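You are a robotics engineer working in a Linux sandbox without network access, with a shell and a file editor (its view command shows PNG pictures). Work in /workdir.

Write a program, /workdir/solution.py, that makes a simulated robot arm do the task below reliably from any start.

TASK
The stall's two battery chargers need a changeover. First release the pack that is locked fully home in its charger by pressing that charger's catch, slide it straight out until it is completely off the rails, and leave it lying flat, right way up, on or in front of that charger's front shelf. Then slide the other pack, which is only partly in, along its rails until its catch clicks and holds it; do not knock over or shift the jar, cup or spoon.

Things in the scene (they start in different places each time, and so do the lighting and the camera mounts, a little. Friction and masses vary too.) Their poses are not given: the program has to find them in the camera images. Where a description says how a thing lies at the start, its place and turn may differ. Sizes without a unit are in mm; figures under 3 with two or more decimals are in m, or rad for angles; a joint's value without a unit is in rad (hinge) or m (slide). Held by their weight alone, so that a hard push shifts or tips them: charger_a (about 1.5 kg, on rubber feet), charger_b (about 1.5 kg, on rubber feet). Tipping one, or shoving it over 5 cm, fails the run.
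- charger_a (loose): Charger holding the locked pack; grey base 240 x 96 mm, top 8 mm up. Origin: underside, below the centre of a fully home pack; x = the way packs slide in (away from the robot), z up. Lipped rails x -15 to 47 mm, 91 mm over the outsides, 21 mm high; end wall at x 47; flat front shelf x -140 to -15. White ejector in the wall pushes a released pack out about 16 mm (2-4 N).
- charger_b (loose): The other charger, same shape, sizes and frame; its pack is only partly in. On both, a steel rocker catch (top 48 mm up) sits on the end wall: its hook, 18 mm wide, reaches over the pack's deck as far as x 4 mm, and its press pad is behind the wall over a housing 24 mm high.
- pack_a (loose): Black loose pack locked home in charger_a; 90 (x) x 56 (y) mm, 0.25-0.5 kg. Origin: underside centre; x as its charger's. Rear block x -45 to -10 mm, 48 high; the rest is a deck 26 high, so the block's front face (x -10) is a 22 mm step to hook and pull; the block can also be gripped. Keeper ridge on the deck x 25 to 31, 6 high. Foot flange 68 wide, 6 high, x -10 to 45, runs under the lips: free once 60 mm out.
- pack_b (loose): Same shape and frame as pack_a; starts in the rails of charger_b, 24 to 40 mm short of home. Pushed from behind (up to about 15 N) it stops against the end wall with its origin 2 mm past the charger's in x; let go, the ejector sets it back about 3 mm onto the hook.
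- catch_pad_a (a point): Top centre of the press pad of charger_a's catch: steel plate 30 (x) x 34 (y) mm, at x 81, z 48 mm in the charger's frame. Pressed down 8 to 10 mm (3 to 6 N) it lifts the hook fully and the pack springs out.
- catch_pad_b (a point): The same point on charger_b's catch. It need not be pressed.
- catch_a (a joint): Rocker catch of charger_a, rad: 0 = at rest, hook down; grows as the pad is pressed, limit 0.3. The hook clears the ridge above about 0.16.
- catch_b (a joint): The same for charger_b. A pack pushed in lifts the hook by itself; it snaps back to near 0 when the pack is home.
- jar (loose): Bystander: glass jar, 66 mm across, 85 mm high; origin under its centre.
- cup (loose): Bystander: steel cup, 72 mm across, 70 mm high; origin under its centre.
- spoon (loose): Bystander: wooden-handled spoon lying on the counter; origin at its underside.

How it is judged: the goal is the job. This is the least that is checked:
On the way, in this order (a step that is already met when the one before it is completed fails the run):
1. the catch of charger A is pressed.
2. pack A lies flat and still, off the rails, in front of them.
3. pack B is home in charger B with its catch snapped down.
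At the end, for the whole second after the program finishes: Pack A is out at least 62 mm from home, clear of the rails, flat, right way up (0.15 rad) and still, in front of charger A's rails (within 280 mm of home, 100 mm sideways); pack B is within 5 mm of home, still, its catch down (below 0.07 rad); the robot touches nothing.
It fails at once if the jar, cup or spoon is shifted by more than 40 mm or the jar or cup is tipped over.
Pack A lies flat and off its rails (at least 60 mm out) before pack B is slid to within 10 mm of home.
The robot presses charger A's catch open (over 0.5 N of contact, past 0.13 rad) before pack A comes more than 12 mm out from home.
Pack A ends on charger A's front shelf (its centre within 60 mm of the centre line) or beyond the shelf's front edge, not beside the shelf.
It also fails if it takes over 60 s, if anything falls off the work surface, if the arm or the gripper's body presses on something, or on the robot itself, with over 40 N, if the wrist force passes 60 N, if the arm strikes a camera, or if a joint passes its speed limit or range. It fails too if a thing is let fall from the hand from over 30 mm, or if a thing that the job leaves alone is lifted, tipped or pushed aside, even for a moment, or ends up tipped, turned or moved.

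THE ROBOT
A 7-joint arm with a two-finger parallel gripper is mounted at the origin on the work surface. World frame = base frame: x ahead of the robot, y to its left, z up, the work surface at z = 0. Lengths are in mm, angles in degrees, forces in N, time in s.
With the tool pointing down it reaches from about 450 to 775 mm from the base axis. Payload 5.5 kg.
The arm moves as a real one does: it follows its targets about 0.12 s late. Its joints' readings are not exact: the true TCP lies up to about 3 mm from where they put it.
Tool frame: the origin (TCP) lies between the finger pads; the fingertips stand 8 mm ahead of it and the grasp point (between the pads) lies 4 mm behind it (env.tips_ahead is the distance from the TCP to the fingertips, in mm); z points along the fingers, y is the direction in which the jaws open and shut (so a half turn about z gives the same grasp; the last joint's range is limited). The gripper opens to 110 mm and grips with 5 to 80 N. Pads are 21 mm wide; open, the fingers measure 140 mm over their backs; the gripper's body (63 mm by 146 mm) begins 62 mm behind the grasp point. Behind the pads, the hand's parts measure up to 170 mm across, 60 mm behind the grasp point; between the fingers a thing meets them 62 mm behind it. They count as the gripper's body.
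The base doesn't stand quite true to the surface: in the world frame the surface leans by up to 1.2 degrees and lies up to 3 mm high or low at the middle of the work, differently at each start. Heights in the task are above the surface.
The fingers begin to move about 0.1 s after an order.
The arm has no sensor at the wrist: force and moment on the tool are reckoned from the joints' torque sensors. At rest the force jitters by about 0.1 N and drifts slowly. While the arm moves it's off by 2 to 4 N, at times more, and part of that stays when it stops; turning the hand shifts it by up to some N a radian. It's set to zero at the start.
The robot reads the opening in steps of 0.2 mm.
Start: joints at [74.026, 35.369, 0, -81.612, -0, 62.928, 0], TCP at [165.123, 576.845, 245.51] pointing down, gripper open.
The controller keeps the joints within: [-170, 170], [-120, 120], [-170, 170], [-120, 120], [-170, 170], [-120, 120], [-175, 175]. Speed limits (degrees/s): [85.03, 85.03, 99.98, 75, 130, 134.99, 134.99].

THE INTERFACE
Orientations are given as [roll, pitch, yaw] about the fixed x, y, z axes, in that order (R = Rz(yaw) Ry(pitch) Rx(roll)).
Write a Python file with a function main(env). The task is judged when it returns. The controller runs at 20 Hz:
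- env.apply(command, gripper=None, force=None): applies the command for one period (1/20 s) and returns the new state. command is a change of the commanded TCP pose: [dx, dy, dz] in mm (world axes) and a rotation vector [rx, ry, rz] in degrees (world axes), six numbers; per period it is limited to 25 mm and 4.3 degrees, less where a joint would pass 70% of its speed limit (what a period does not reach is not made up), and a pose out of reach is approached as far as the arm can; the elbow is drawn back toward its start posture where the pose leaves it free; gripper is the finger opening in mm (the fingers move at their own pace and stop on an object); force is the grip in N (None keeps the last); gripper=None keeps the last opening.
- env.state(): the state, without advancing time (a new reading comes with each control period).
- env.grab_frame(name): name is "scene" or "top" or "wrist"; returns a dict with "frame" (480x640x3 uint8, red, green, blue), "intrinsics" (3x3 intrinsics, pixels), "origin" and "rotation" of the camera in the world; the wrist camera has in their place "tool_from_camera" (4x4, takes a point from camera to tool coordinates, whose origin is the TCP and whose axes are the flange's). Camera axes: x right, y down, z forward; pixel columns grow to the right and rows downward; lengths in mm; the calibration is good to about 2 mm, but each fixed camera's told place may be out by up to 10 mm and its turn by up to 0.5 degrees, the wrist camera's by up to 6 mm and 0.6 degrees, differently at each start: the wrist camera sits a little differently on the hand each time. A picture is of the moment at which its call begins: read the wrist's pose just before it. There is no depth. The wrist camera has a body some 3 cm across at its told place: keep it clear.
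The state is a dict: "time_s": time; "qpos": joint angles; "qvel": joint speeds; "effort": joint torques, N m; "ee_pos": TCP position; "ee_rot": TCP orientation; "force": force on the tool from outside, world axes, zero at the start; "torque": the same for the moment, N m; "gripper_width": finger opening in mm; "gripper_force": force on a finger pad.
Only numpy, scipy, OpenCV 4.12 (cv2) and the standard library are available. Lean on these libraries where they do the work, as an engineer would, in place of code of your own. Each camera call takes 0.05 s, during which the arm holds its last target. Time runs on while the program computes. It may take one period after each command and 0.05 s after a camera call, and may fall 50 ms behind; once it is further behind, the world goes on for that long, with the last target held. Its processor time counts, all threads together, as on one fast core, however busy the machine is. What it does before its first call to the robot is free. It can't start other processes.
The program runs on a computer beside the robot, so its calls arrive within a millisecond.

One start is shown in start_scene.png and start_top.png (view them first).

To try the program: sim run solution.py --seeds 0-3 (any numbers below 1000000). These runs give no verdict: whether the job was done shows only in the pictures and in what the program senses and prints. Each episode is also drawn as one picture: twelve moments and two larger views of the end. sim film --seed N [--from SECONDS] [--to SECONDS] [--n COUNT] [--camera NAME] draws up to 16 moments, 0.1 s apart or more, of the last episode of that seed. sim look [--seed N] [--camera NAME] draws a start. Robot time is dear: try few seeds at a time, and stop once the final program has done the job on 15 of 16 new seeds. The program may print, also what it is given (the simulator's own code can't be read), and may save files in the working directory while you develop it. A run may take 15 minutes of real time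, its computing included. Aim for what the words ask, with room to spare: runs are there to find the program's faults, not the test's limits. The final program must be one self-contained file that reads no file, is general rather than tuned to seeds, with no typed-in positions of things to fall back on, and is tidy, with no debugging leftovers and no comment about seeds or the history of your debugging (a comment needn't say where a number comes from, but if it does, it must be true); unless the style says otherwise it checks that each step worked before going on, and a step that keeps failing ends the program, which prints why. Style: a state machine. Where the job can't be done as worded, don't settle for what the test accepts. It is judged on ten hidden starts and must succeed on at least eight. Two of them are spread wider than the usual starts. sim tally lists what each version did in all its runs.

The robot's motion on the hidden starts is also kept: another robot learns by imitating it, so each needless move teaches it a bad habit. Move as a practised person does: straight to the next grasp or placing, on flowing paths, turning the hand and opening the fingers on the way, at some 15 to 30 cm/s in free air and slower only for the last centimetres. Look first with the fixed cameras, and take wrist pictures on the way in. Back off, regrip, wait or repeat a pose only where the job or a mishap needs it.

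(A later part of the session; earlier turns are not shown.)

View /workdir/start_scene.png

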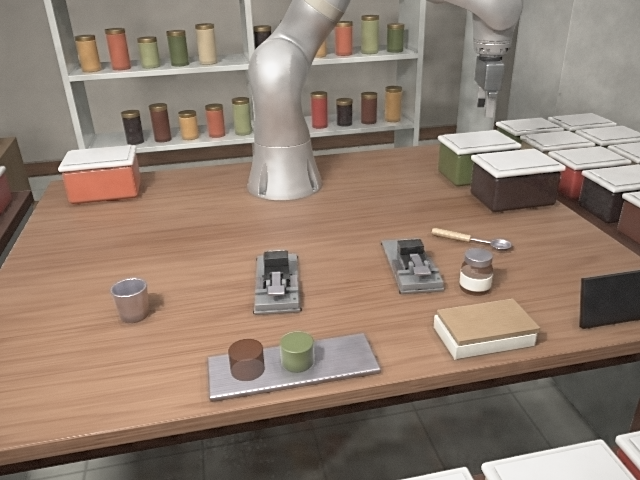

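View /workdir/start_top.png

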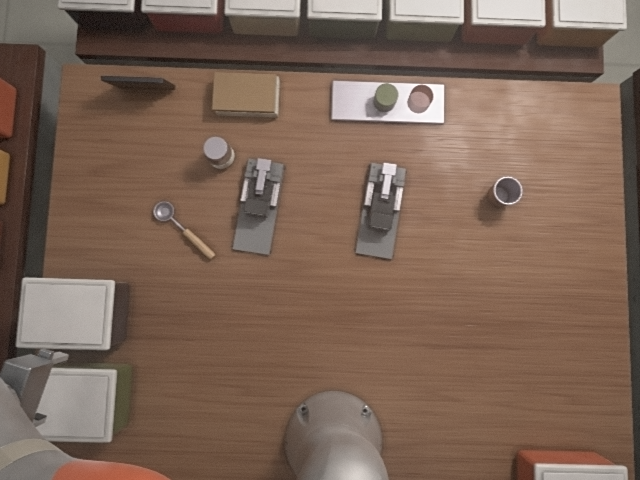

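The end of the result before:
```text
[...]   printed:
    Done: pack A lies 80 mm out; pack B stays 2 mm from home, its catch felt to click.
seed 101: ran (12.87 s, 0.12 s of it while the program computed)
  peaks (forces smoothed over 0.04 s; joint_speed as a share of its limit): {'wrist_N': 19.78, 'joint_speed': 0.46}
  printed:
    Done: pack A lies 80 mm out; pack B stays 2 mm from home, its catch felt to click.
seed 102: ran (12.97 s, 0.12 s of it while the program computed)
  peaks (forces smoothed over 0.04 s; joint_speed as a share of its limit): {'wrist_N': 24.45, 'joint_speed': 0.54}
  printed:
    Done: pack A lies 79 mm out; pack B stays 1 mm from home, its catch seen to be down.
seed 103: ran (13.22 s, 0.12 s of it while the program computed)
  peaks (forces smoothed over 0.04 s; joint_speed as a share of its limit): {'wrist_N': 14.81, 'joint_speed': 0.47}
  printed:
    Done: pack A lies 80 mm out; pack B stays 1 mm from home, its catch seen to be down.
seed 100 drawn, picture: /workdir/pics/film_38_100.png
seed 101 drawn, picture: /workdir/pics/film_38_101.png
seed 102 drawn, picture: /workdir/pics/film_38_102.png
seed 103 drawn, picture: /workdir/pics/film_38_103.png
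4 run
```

```bash
cd /workdir; for r in 104-107 108-111 112-115; do sim run solution.py --seeds $r | grep -v -E "drawn|printed"; done; python3 - <<'E'
import cv2,glob,numpy as np
I=[]
for s in range(100,116):
    im=cv2.imread(glob.glob(f'pics/film_*_{s}.png')[0])[675:]
    t=np.hstack([im[:340,200:470],cv2.resize(im[90:317,700:1130],(644,340),interpolation=cv2.INTER_CUBIC)])
    sc=cv2.imread(glob.glob(f'pics/film_*_{s}.png')[0])
    f=lambda a:cv2.resize(a[85:160,45:255],(476,170),interpolation=cv2.INTER_CUBIC)
    t=np.hstack([t,np.vstack([f(sc[:225,:300]),f(sc[450:675,900:])])]);cv2.putText(t,str(s),(5,30),0,1,(0,255,255),2);I.append(t)
for k in range(4):cv2.imwrite(f'dev/end{k}.png',np.vstack(I[4*k:4*k+4]))
E
sim tally
```

View /workdir/dev/end0.png

View /workdir/dev/end1.png

View /workdir/dev/end2.png

View /workdir/dev/end3.png

```text
seed 104: ran (13.22 s, 0.12 s of it while the program computed)
  peaks (forces smoothed over 0.04 s; joint_speed as a share of its limit): {'wrist_N': 8.89, 'joint_speed': 0.62}
    Done: pack A lies 79 mm out; pack B stays 1 mm from home, its catch felt to click.
seed 105: ran (13.15 s, 0.1 s of it while the program computed)
  peaks (forces smoothed over 0.04 s; joint_speed as a share of its limit): {'wrist_N': 8.81, 'joint_speed': 0.46}
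    Done: pack A lies 79 mm out; pack B stays 2 mm from home, its catch seen to be down.
seed 106: ran (14.06 s, 0.11 s of it while the program computed)
  peaks (forces smoothed over 0.04 s; joint_speed as a share of its limit): {'wrist_N': 11.95, 'joint_speed': 0.54}
    Done: pack A lies 80 mm out; pack B stays 2 mm from home, its catch felt to click.
seed 107: ran (13.27 s, 0.12 s of it while the program computed)
  peaks (forces smoothed over 0.04 s; joint_speed as a share of its limit): {'wrist_N': 7.94, 'joint_speed': 0.48}
    Done: pack A lies 80 mm out; pack B stays 0 mm from home, its catch seen to be down.
4 run
seed 108: ran (13.08 s, 0.13 s of it while the program computed)
  peaks (forces smoothed over 0.04 s; joint_speed as a share of its limit): {'wrist_N': 20.16, 'joint_speed': 0.4}
    Done: pack A lies 80 mm out; pack B stays 1 mm from home, its catch seen to be down.
seed 109: ran (14.22 s, 0.12 s of it while the program computed)
  peaks (forces smoothed over 0.04 s; joint_speed as a share of its limit): {'wrist_N': 12.69, 'joint_speed': 0.63}
    Done: pack A lies 80 mm out; pack B stays 2 mm from home, its catch felt to click.
seed 110: ran (12.52 s, 0.12 s of it while the program computed)
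  peaks (forces smoothed over 0.04 s; joint_speed as a share of its limit): {'wrist_N': 19.64, 'joint_speed': 0.55}
    Done: pack A lies 78 mm out; pack B stays 2 mm from home, its catch felt to click.
seed 111: ran (12.72 s, 0.12 s of it while the program computed)
  peaks (forces smoothed over 0.04 s; joint_speed as a share of its limit): {'wrist_N': 11.63, 'joint_speed': 0.49}
    Done: pack A lies 80 mm out; pack B stays 2 mm from home, its catch seen to be down.
4 run
seed 112: ran (12.49 s, 0.09 s of it while the program computed)
  peaks (forces smoothed over 0.04 s; joint_speed as a share of its limit): {'wrist_N': 14.48, 'joint_speed': 0.49}
    Done: pack A lies 80 mm out; pack B stays 2 mm from home, its catch felt to click.
seed 113: ran (12.62 s, 0.12 s of it while the program computed)
  peaks (forces smoothed over 0.04 s; joint_speed as a share of its limit): {'wrist_N': 14.17, 'joint_speed': 0.39}
    Done: pack A lies 79 mm out; pack B stays 1 mm from home, its catch felt to click.
seed 114: ran (13.36 s, 0.11 s of it while the program computed)
  peaks (forces smoothed over 0.04 s; joint_speed as a share of its limit): {'wrist_N': 15.99, 'joint_speed': 0.47}
    Done: pack A lies 79 mm out; pack B stays 1 mm from home, its catch seen to be down.
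seed 115: ran (13.82 s, 0.12 s of it while the program computed)
  peaks (forces smoothed over 0.04 s; joint_speed as a share of its limit): {'wrist_N': 21.69, 'joint_speed': 0.54}
    Done: pack A lies 79 mm out; pack B stays 1 mm from home, its catch felt to click.
4 run
version 1, dev/cap.py: 12 runs, on seeds 0-11; peak wrist force 0 N, highest fall 0 mm, largest shift of a thing to be left alone 0 mm
version 2, dev/ex.py: 2 runs, on seeds 0-1; peak wrist force 4 N, highest fall 0 mm, largest shift of a thing to be left alone 0 mm
version 3, dev/rec.py: 2 runs, on seeds 0-1; peak wrist force 84 N, highest fall 0 mm, largest shift of a thing to be left alone 0 mm
version 4, dev/rec.py: 1 runs, on seeds 1; peak wrist force 84 N, highest fall 0 mm, largest shift of a thing to be left alone 0 mm
version 5, dev/rec.py: 4 runs, on seeds 0-3; peak wrist force 30 N, highest fall 0 mm, largest shift of a thing to be left alone 0 mm
version 6, dev/rec.py: 4 runs, on seeds 3-6; peak wrist force 30 N, highest fall 0 mm, largest shift of a thing to be left alone 0 mm
version 7, dev/fault.py: 1 runs, on seeds 7; peak wrist force 13 N, highest fall 0 mm, largest shift of a thing to be left alone 0 mm
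version 8, dev/rec.py: 4 runs, on seeds 8-11; peak wrist force 19 N, highest fall 0 mm, largest shift of a thing to be left alone 0 mm
version 9, dev/rec.py: 4 runs, on seeds 12-15; peak wrist force 19 N, highest fall 0 mm, largest shift of a thing to be left alone 0 mm
version 10, solution.py as it stands: 16 runs, on seeds 100-115; peak wrist force 24 N, highest fall 0 mm, largest shift of a thing to be left alone 0 mm
```

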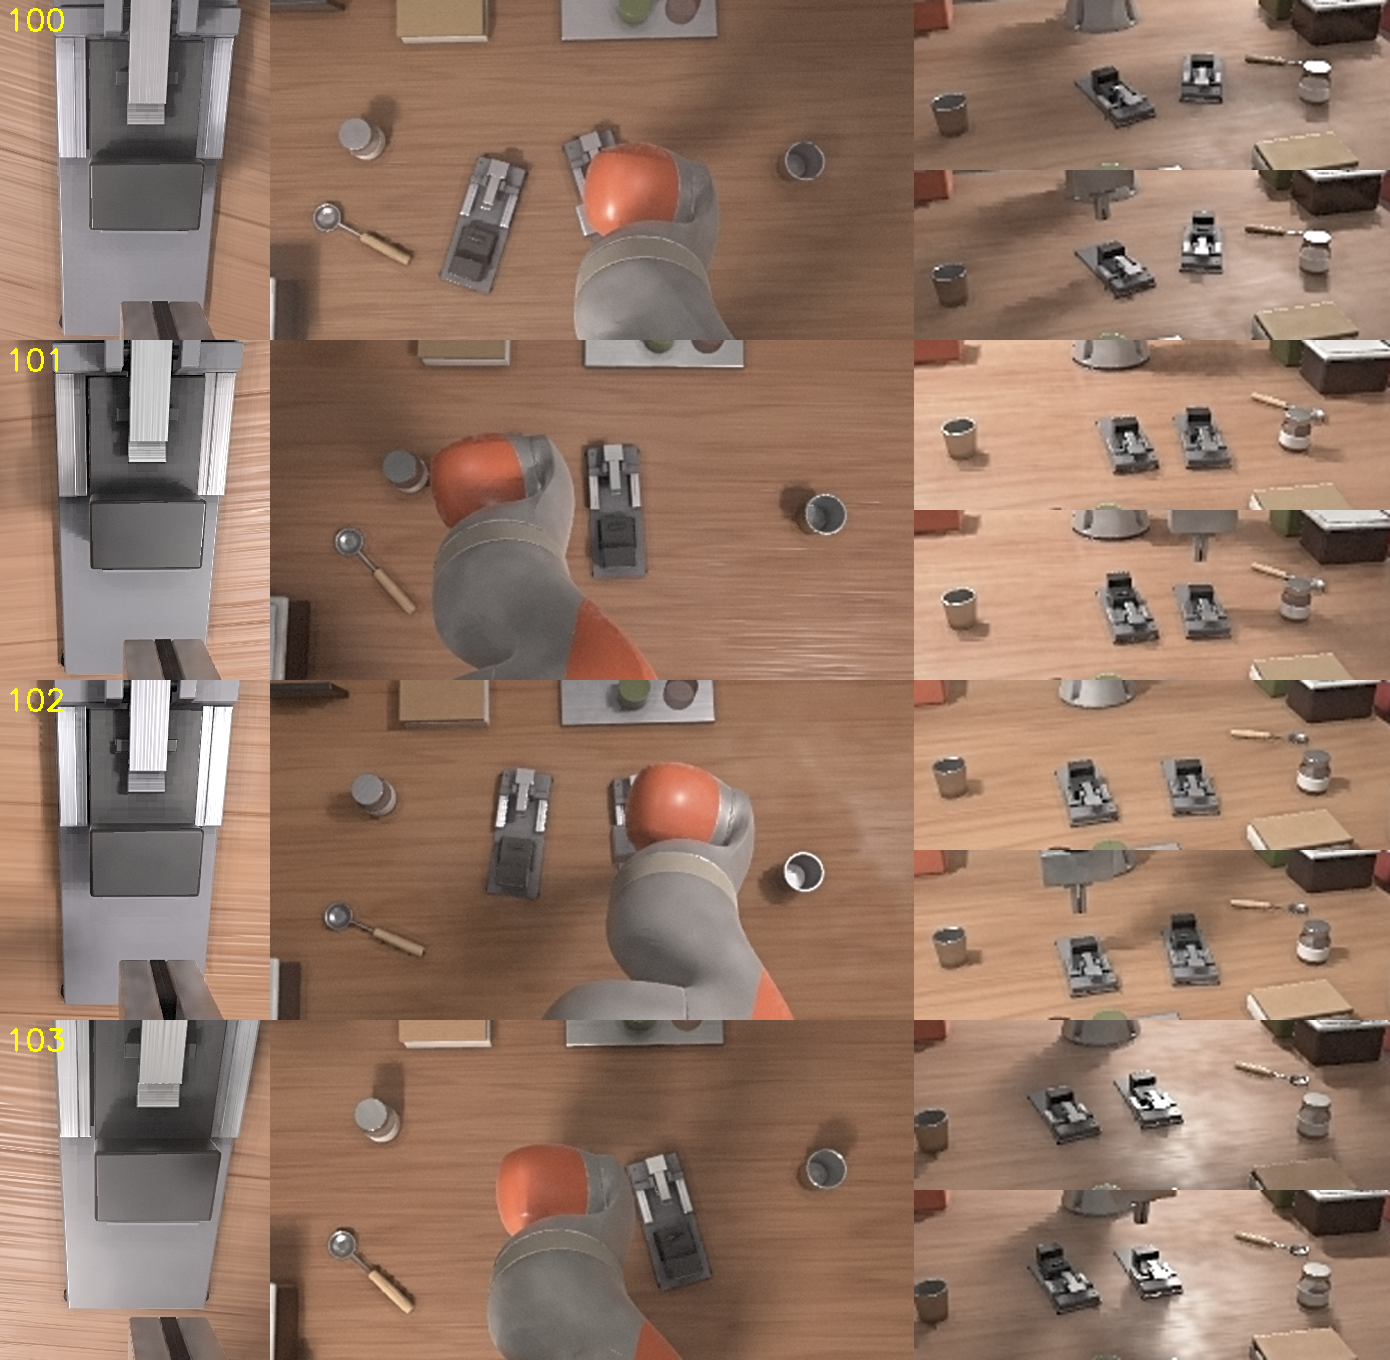

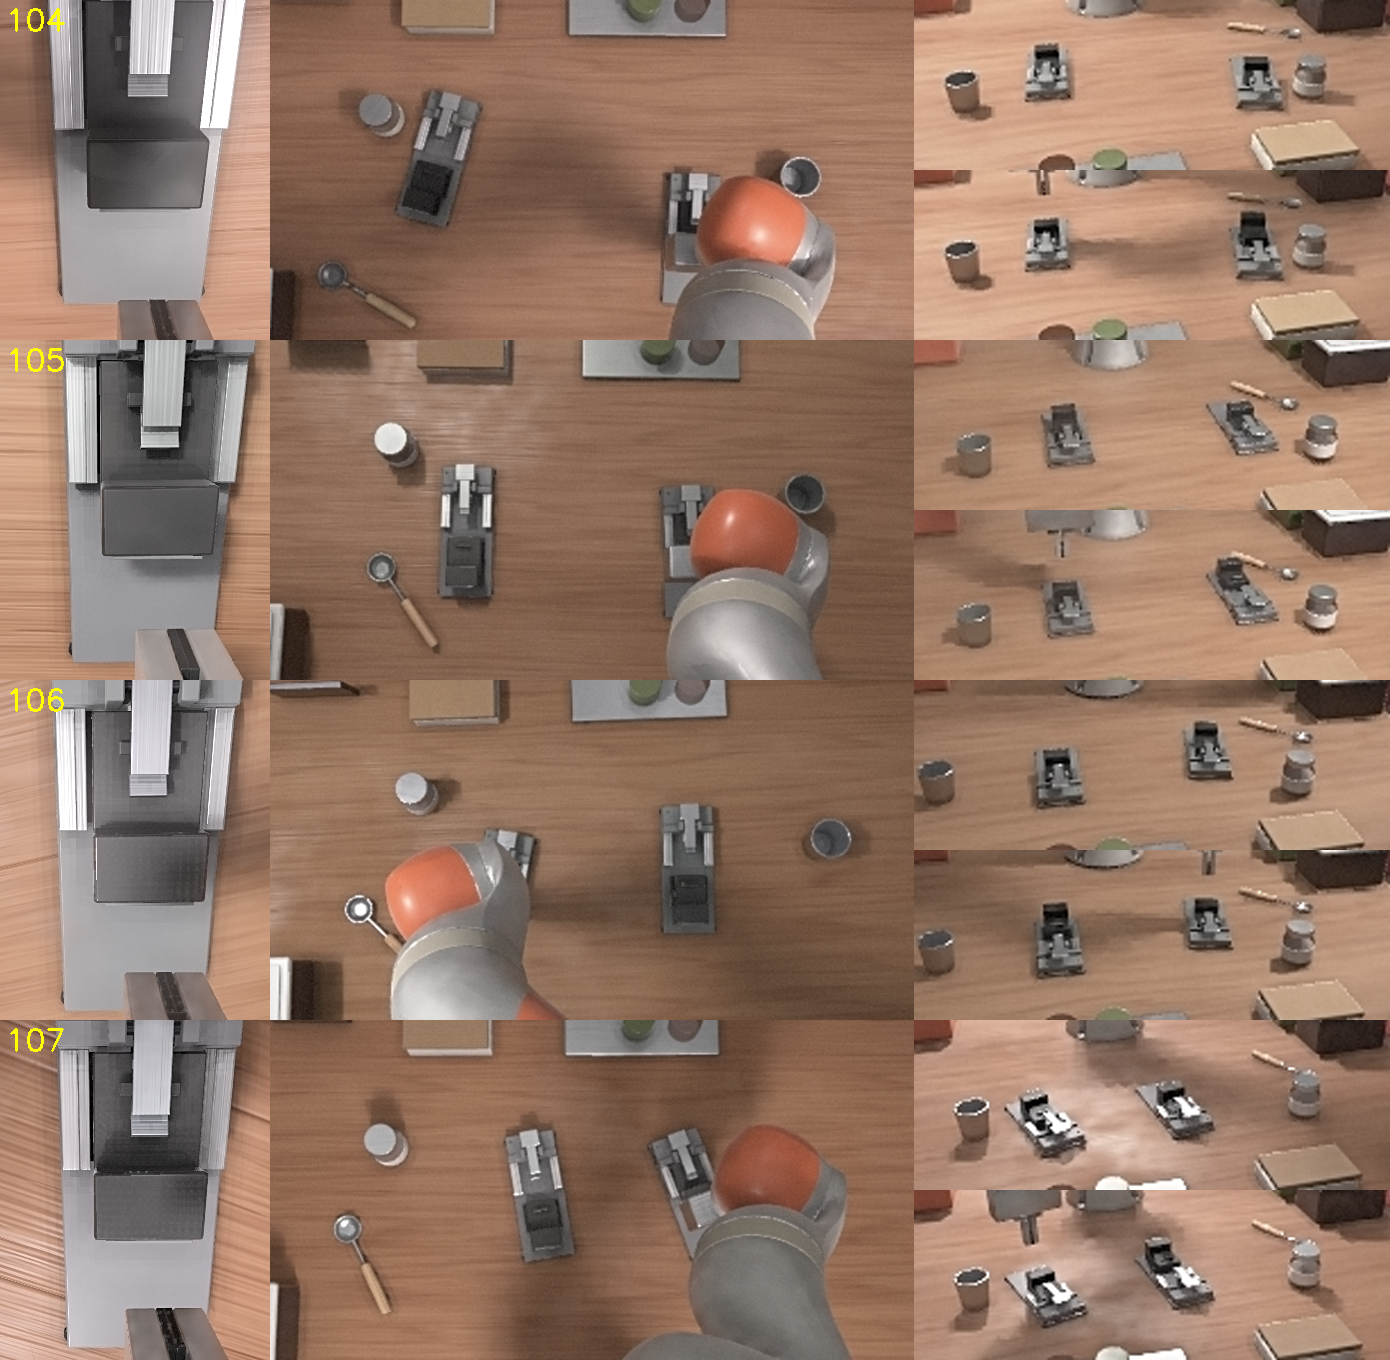

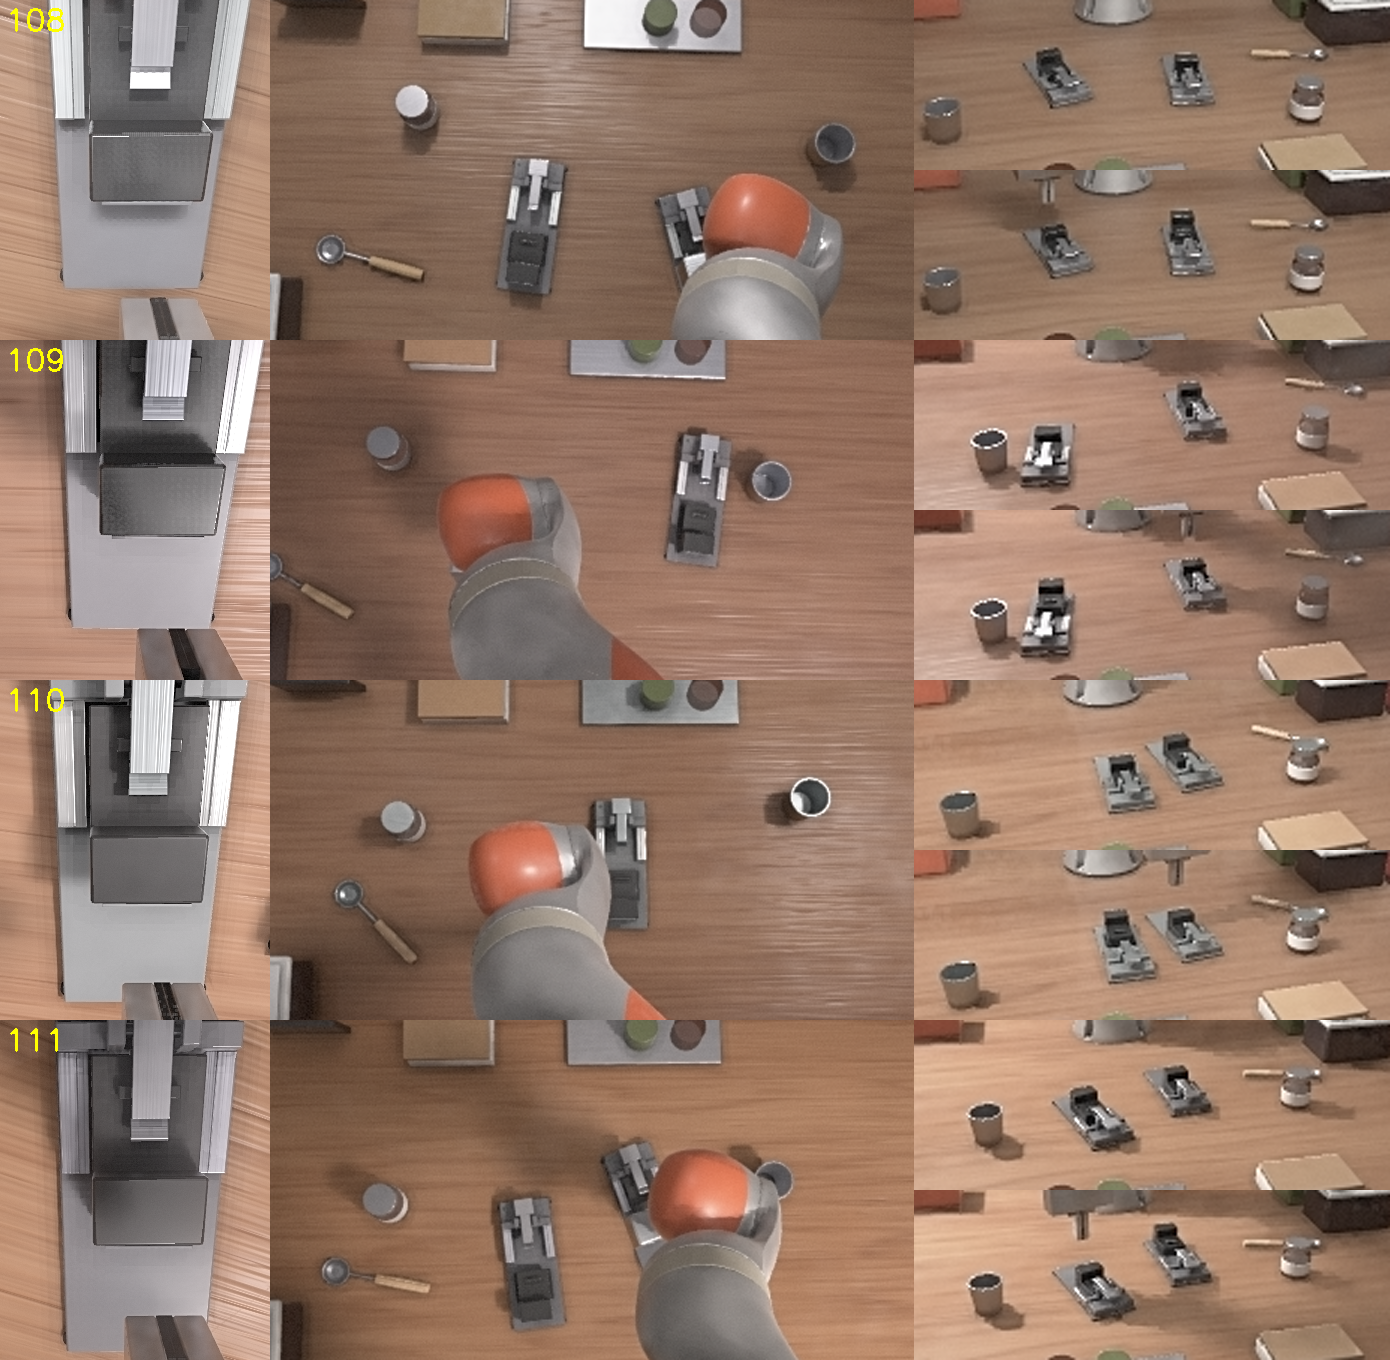

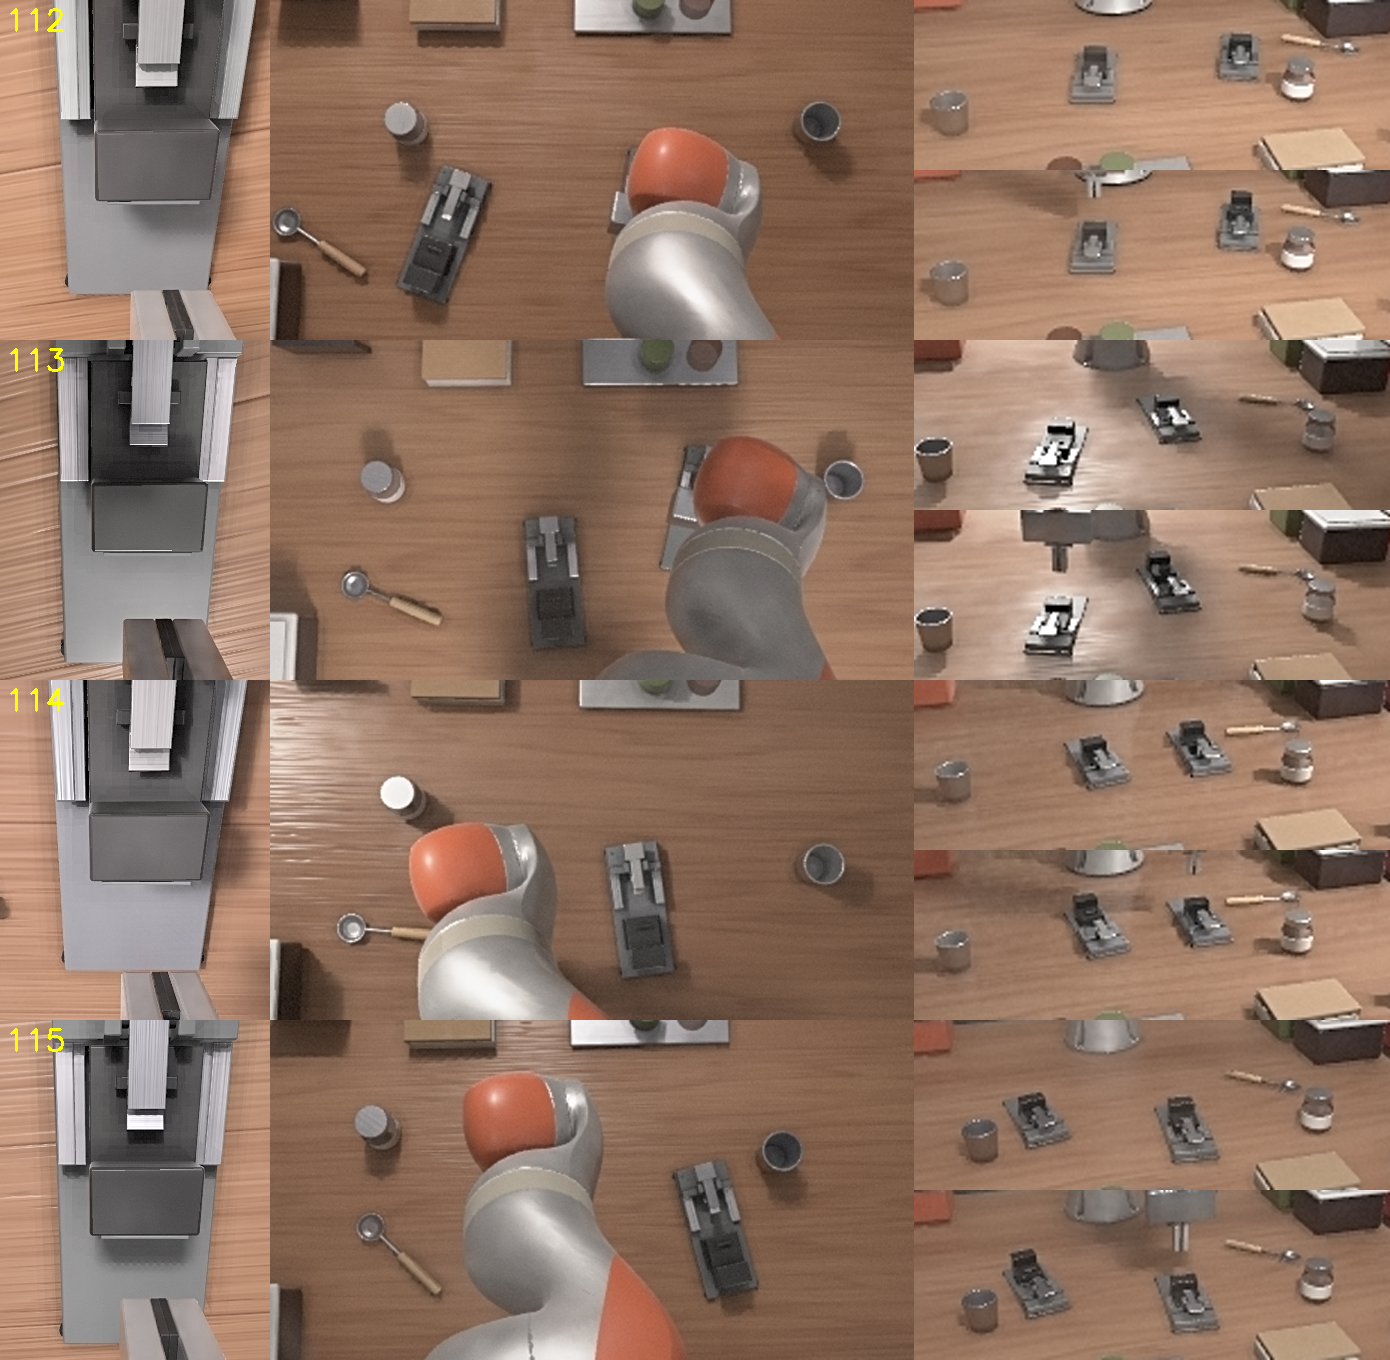

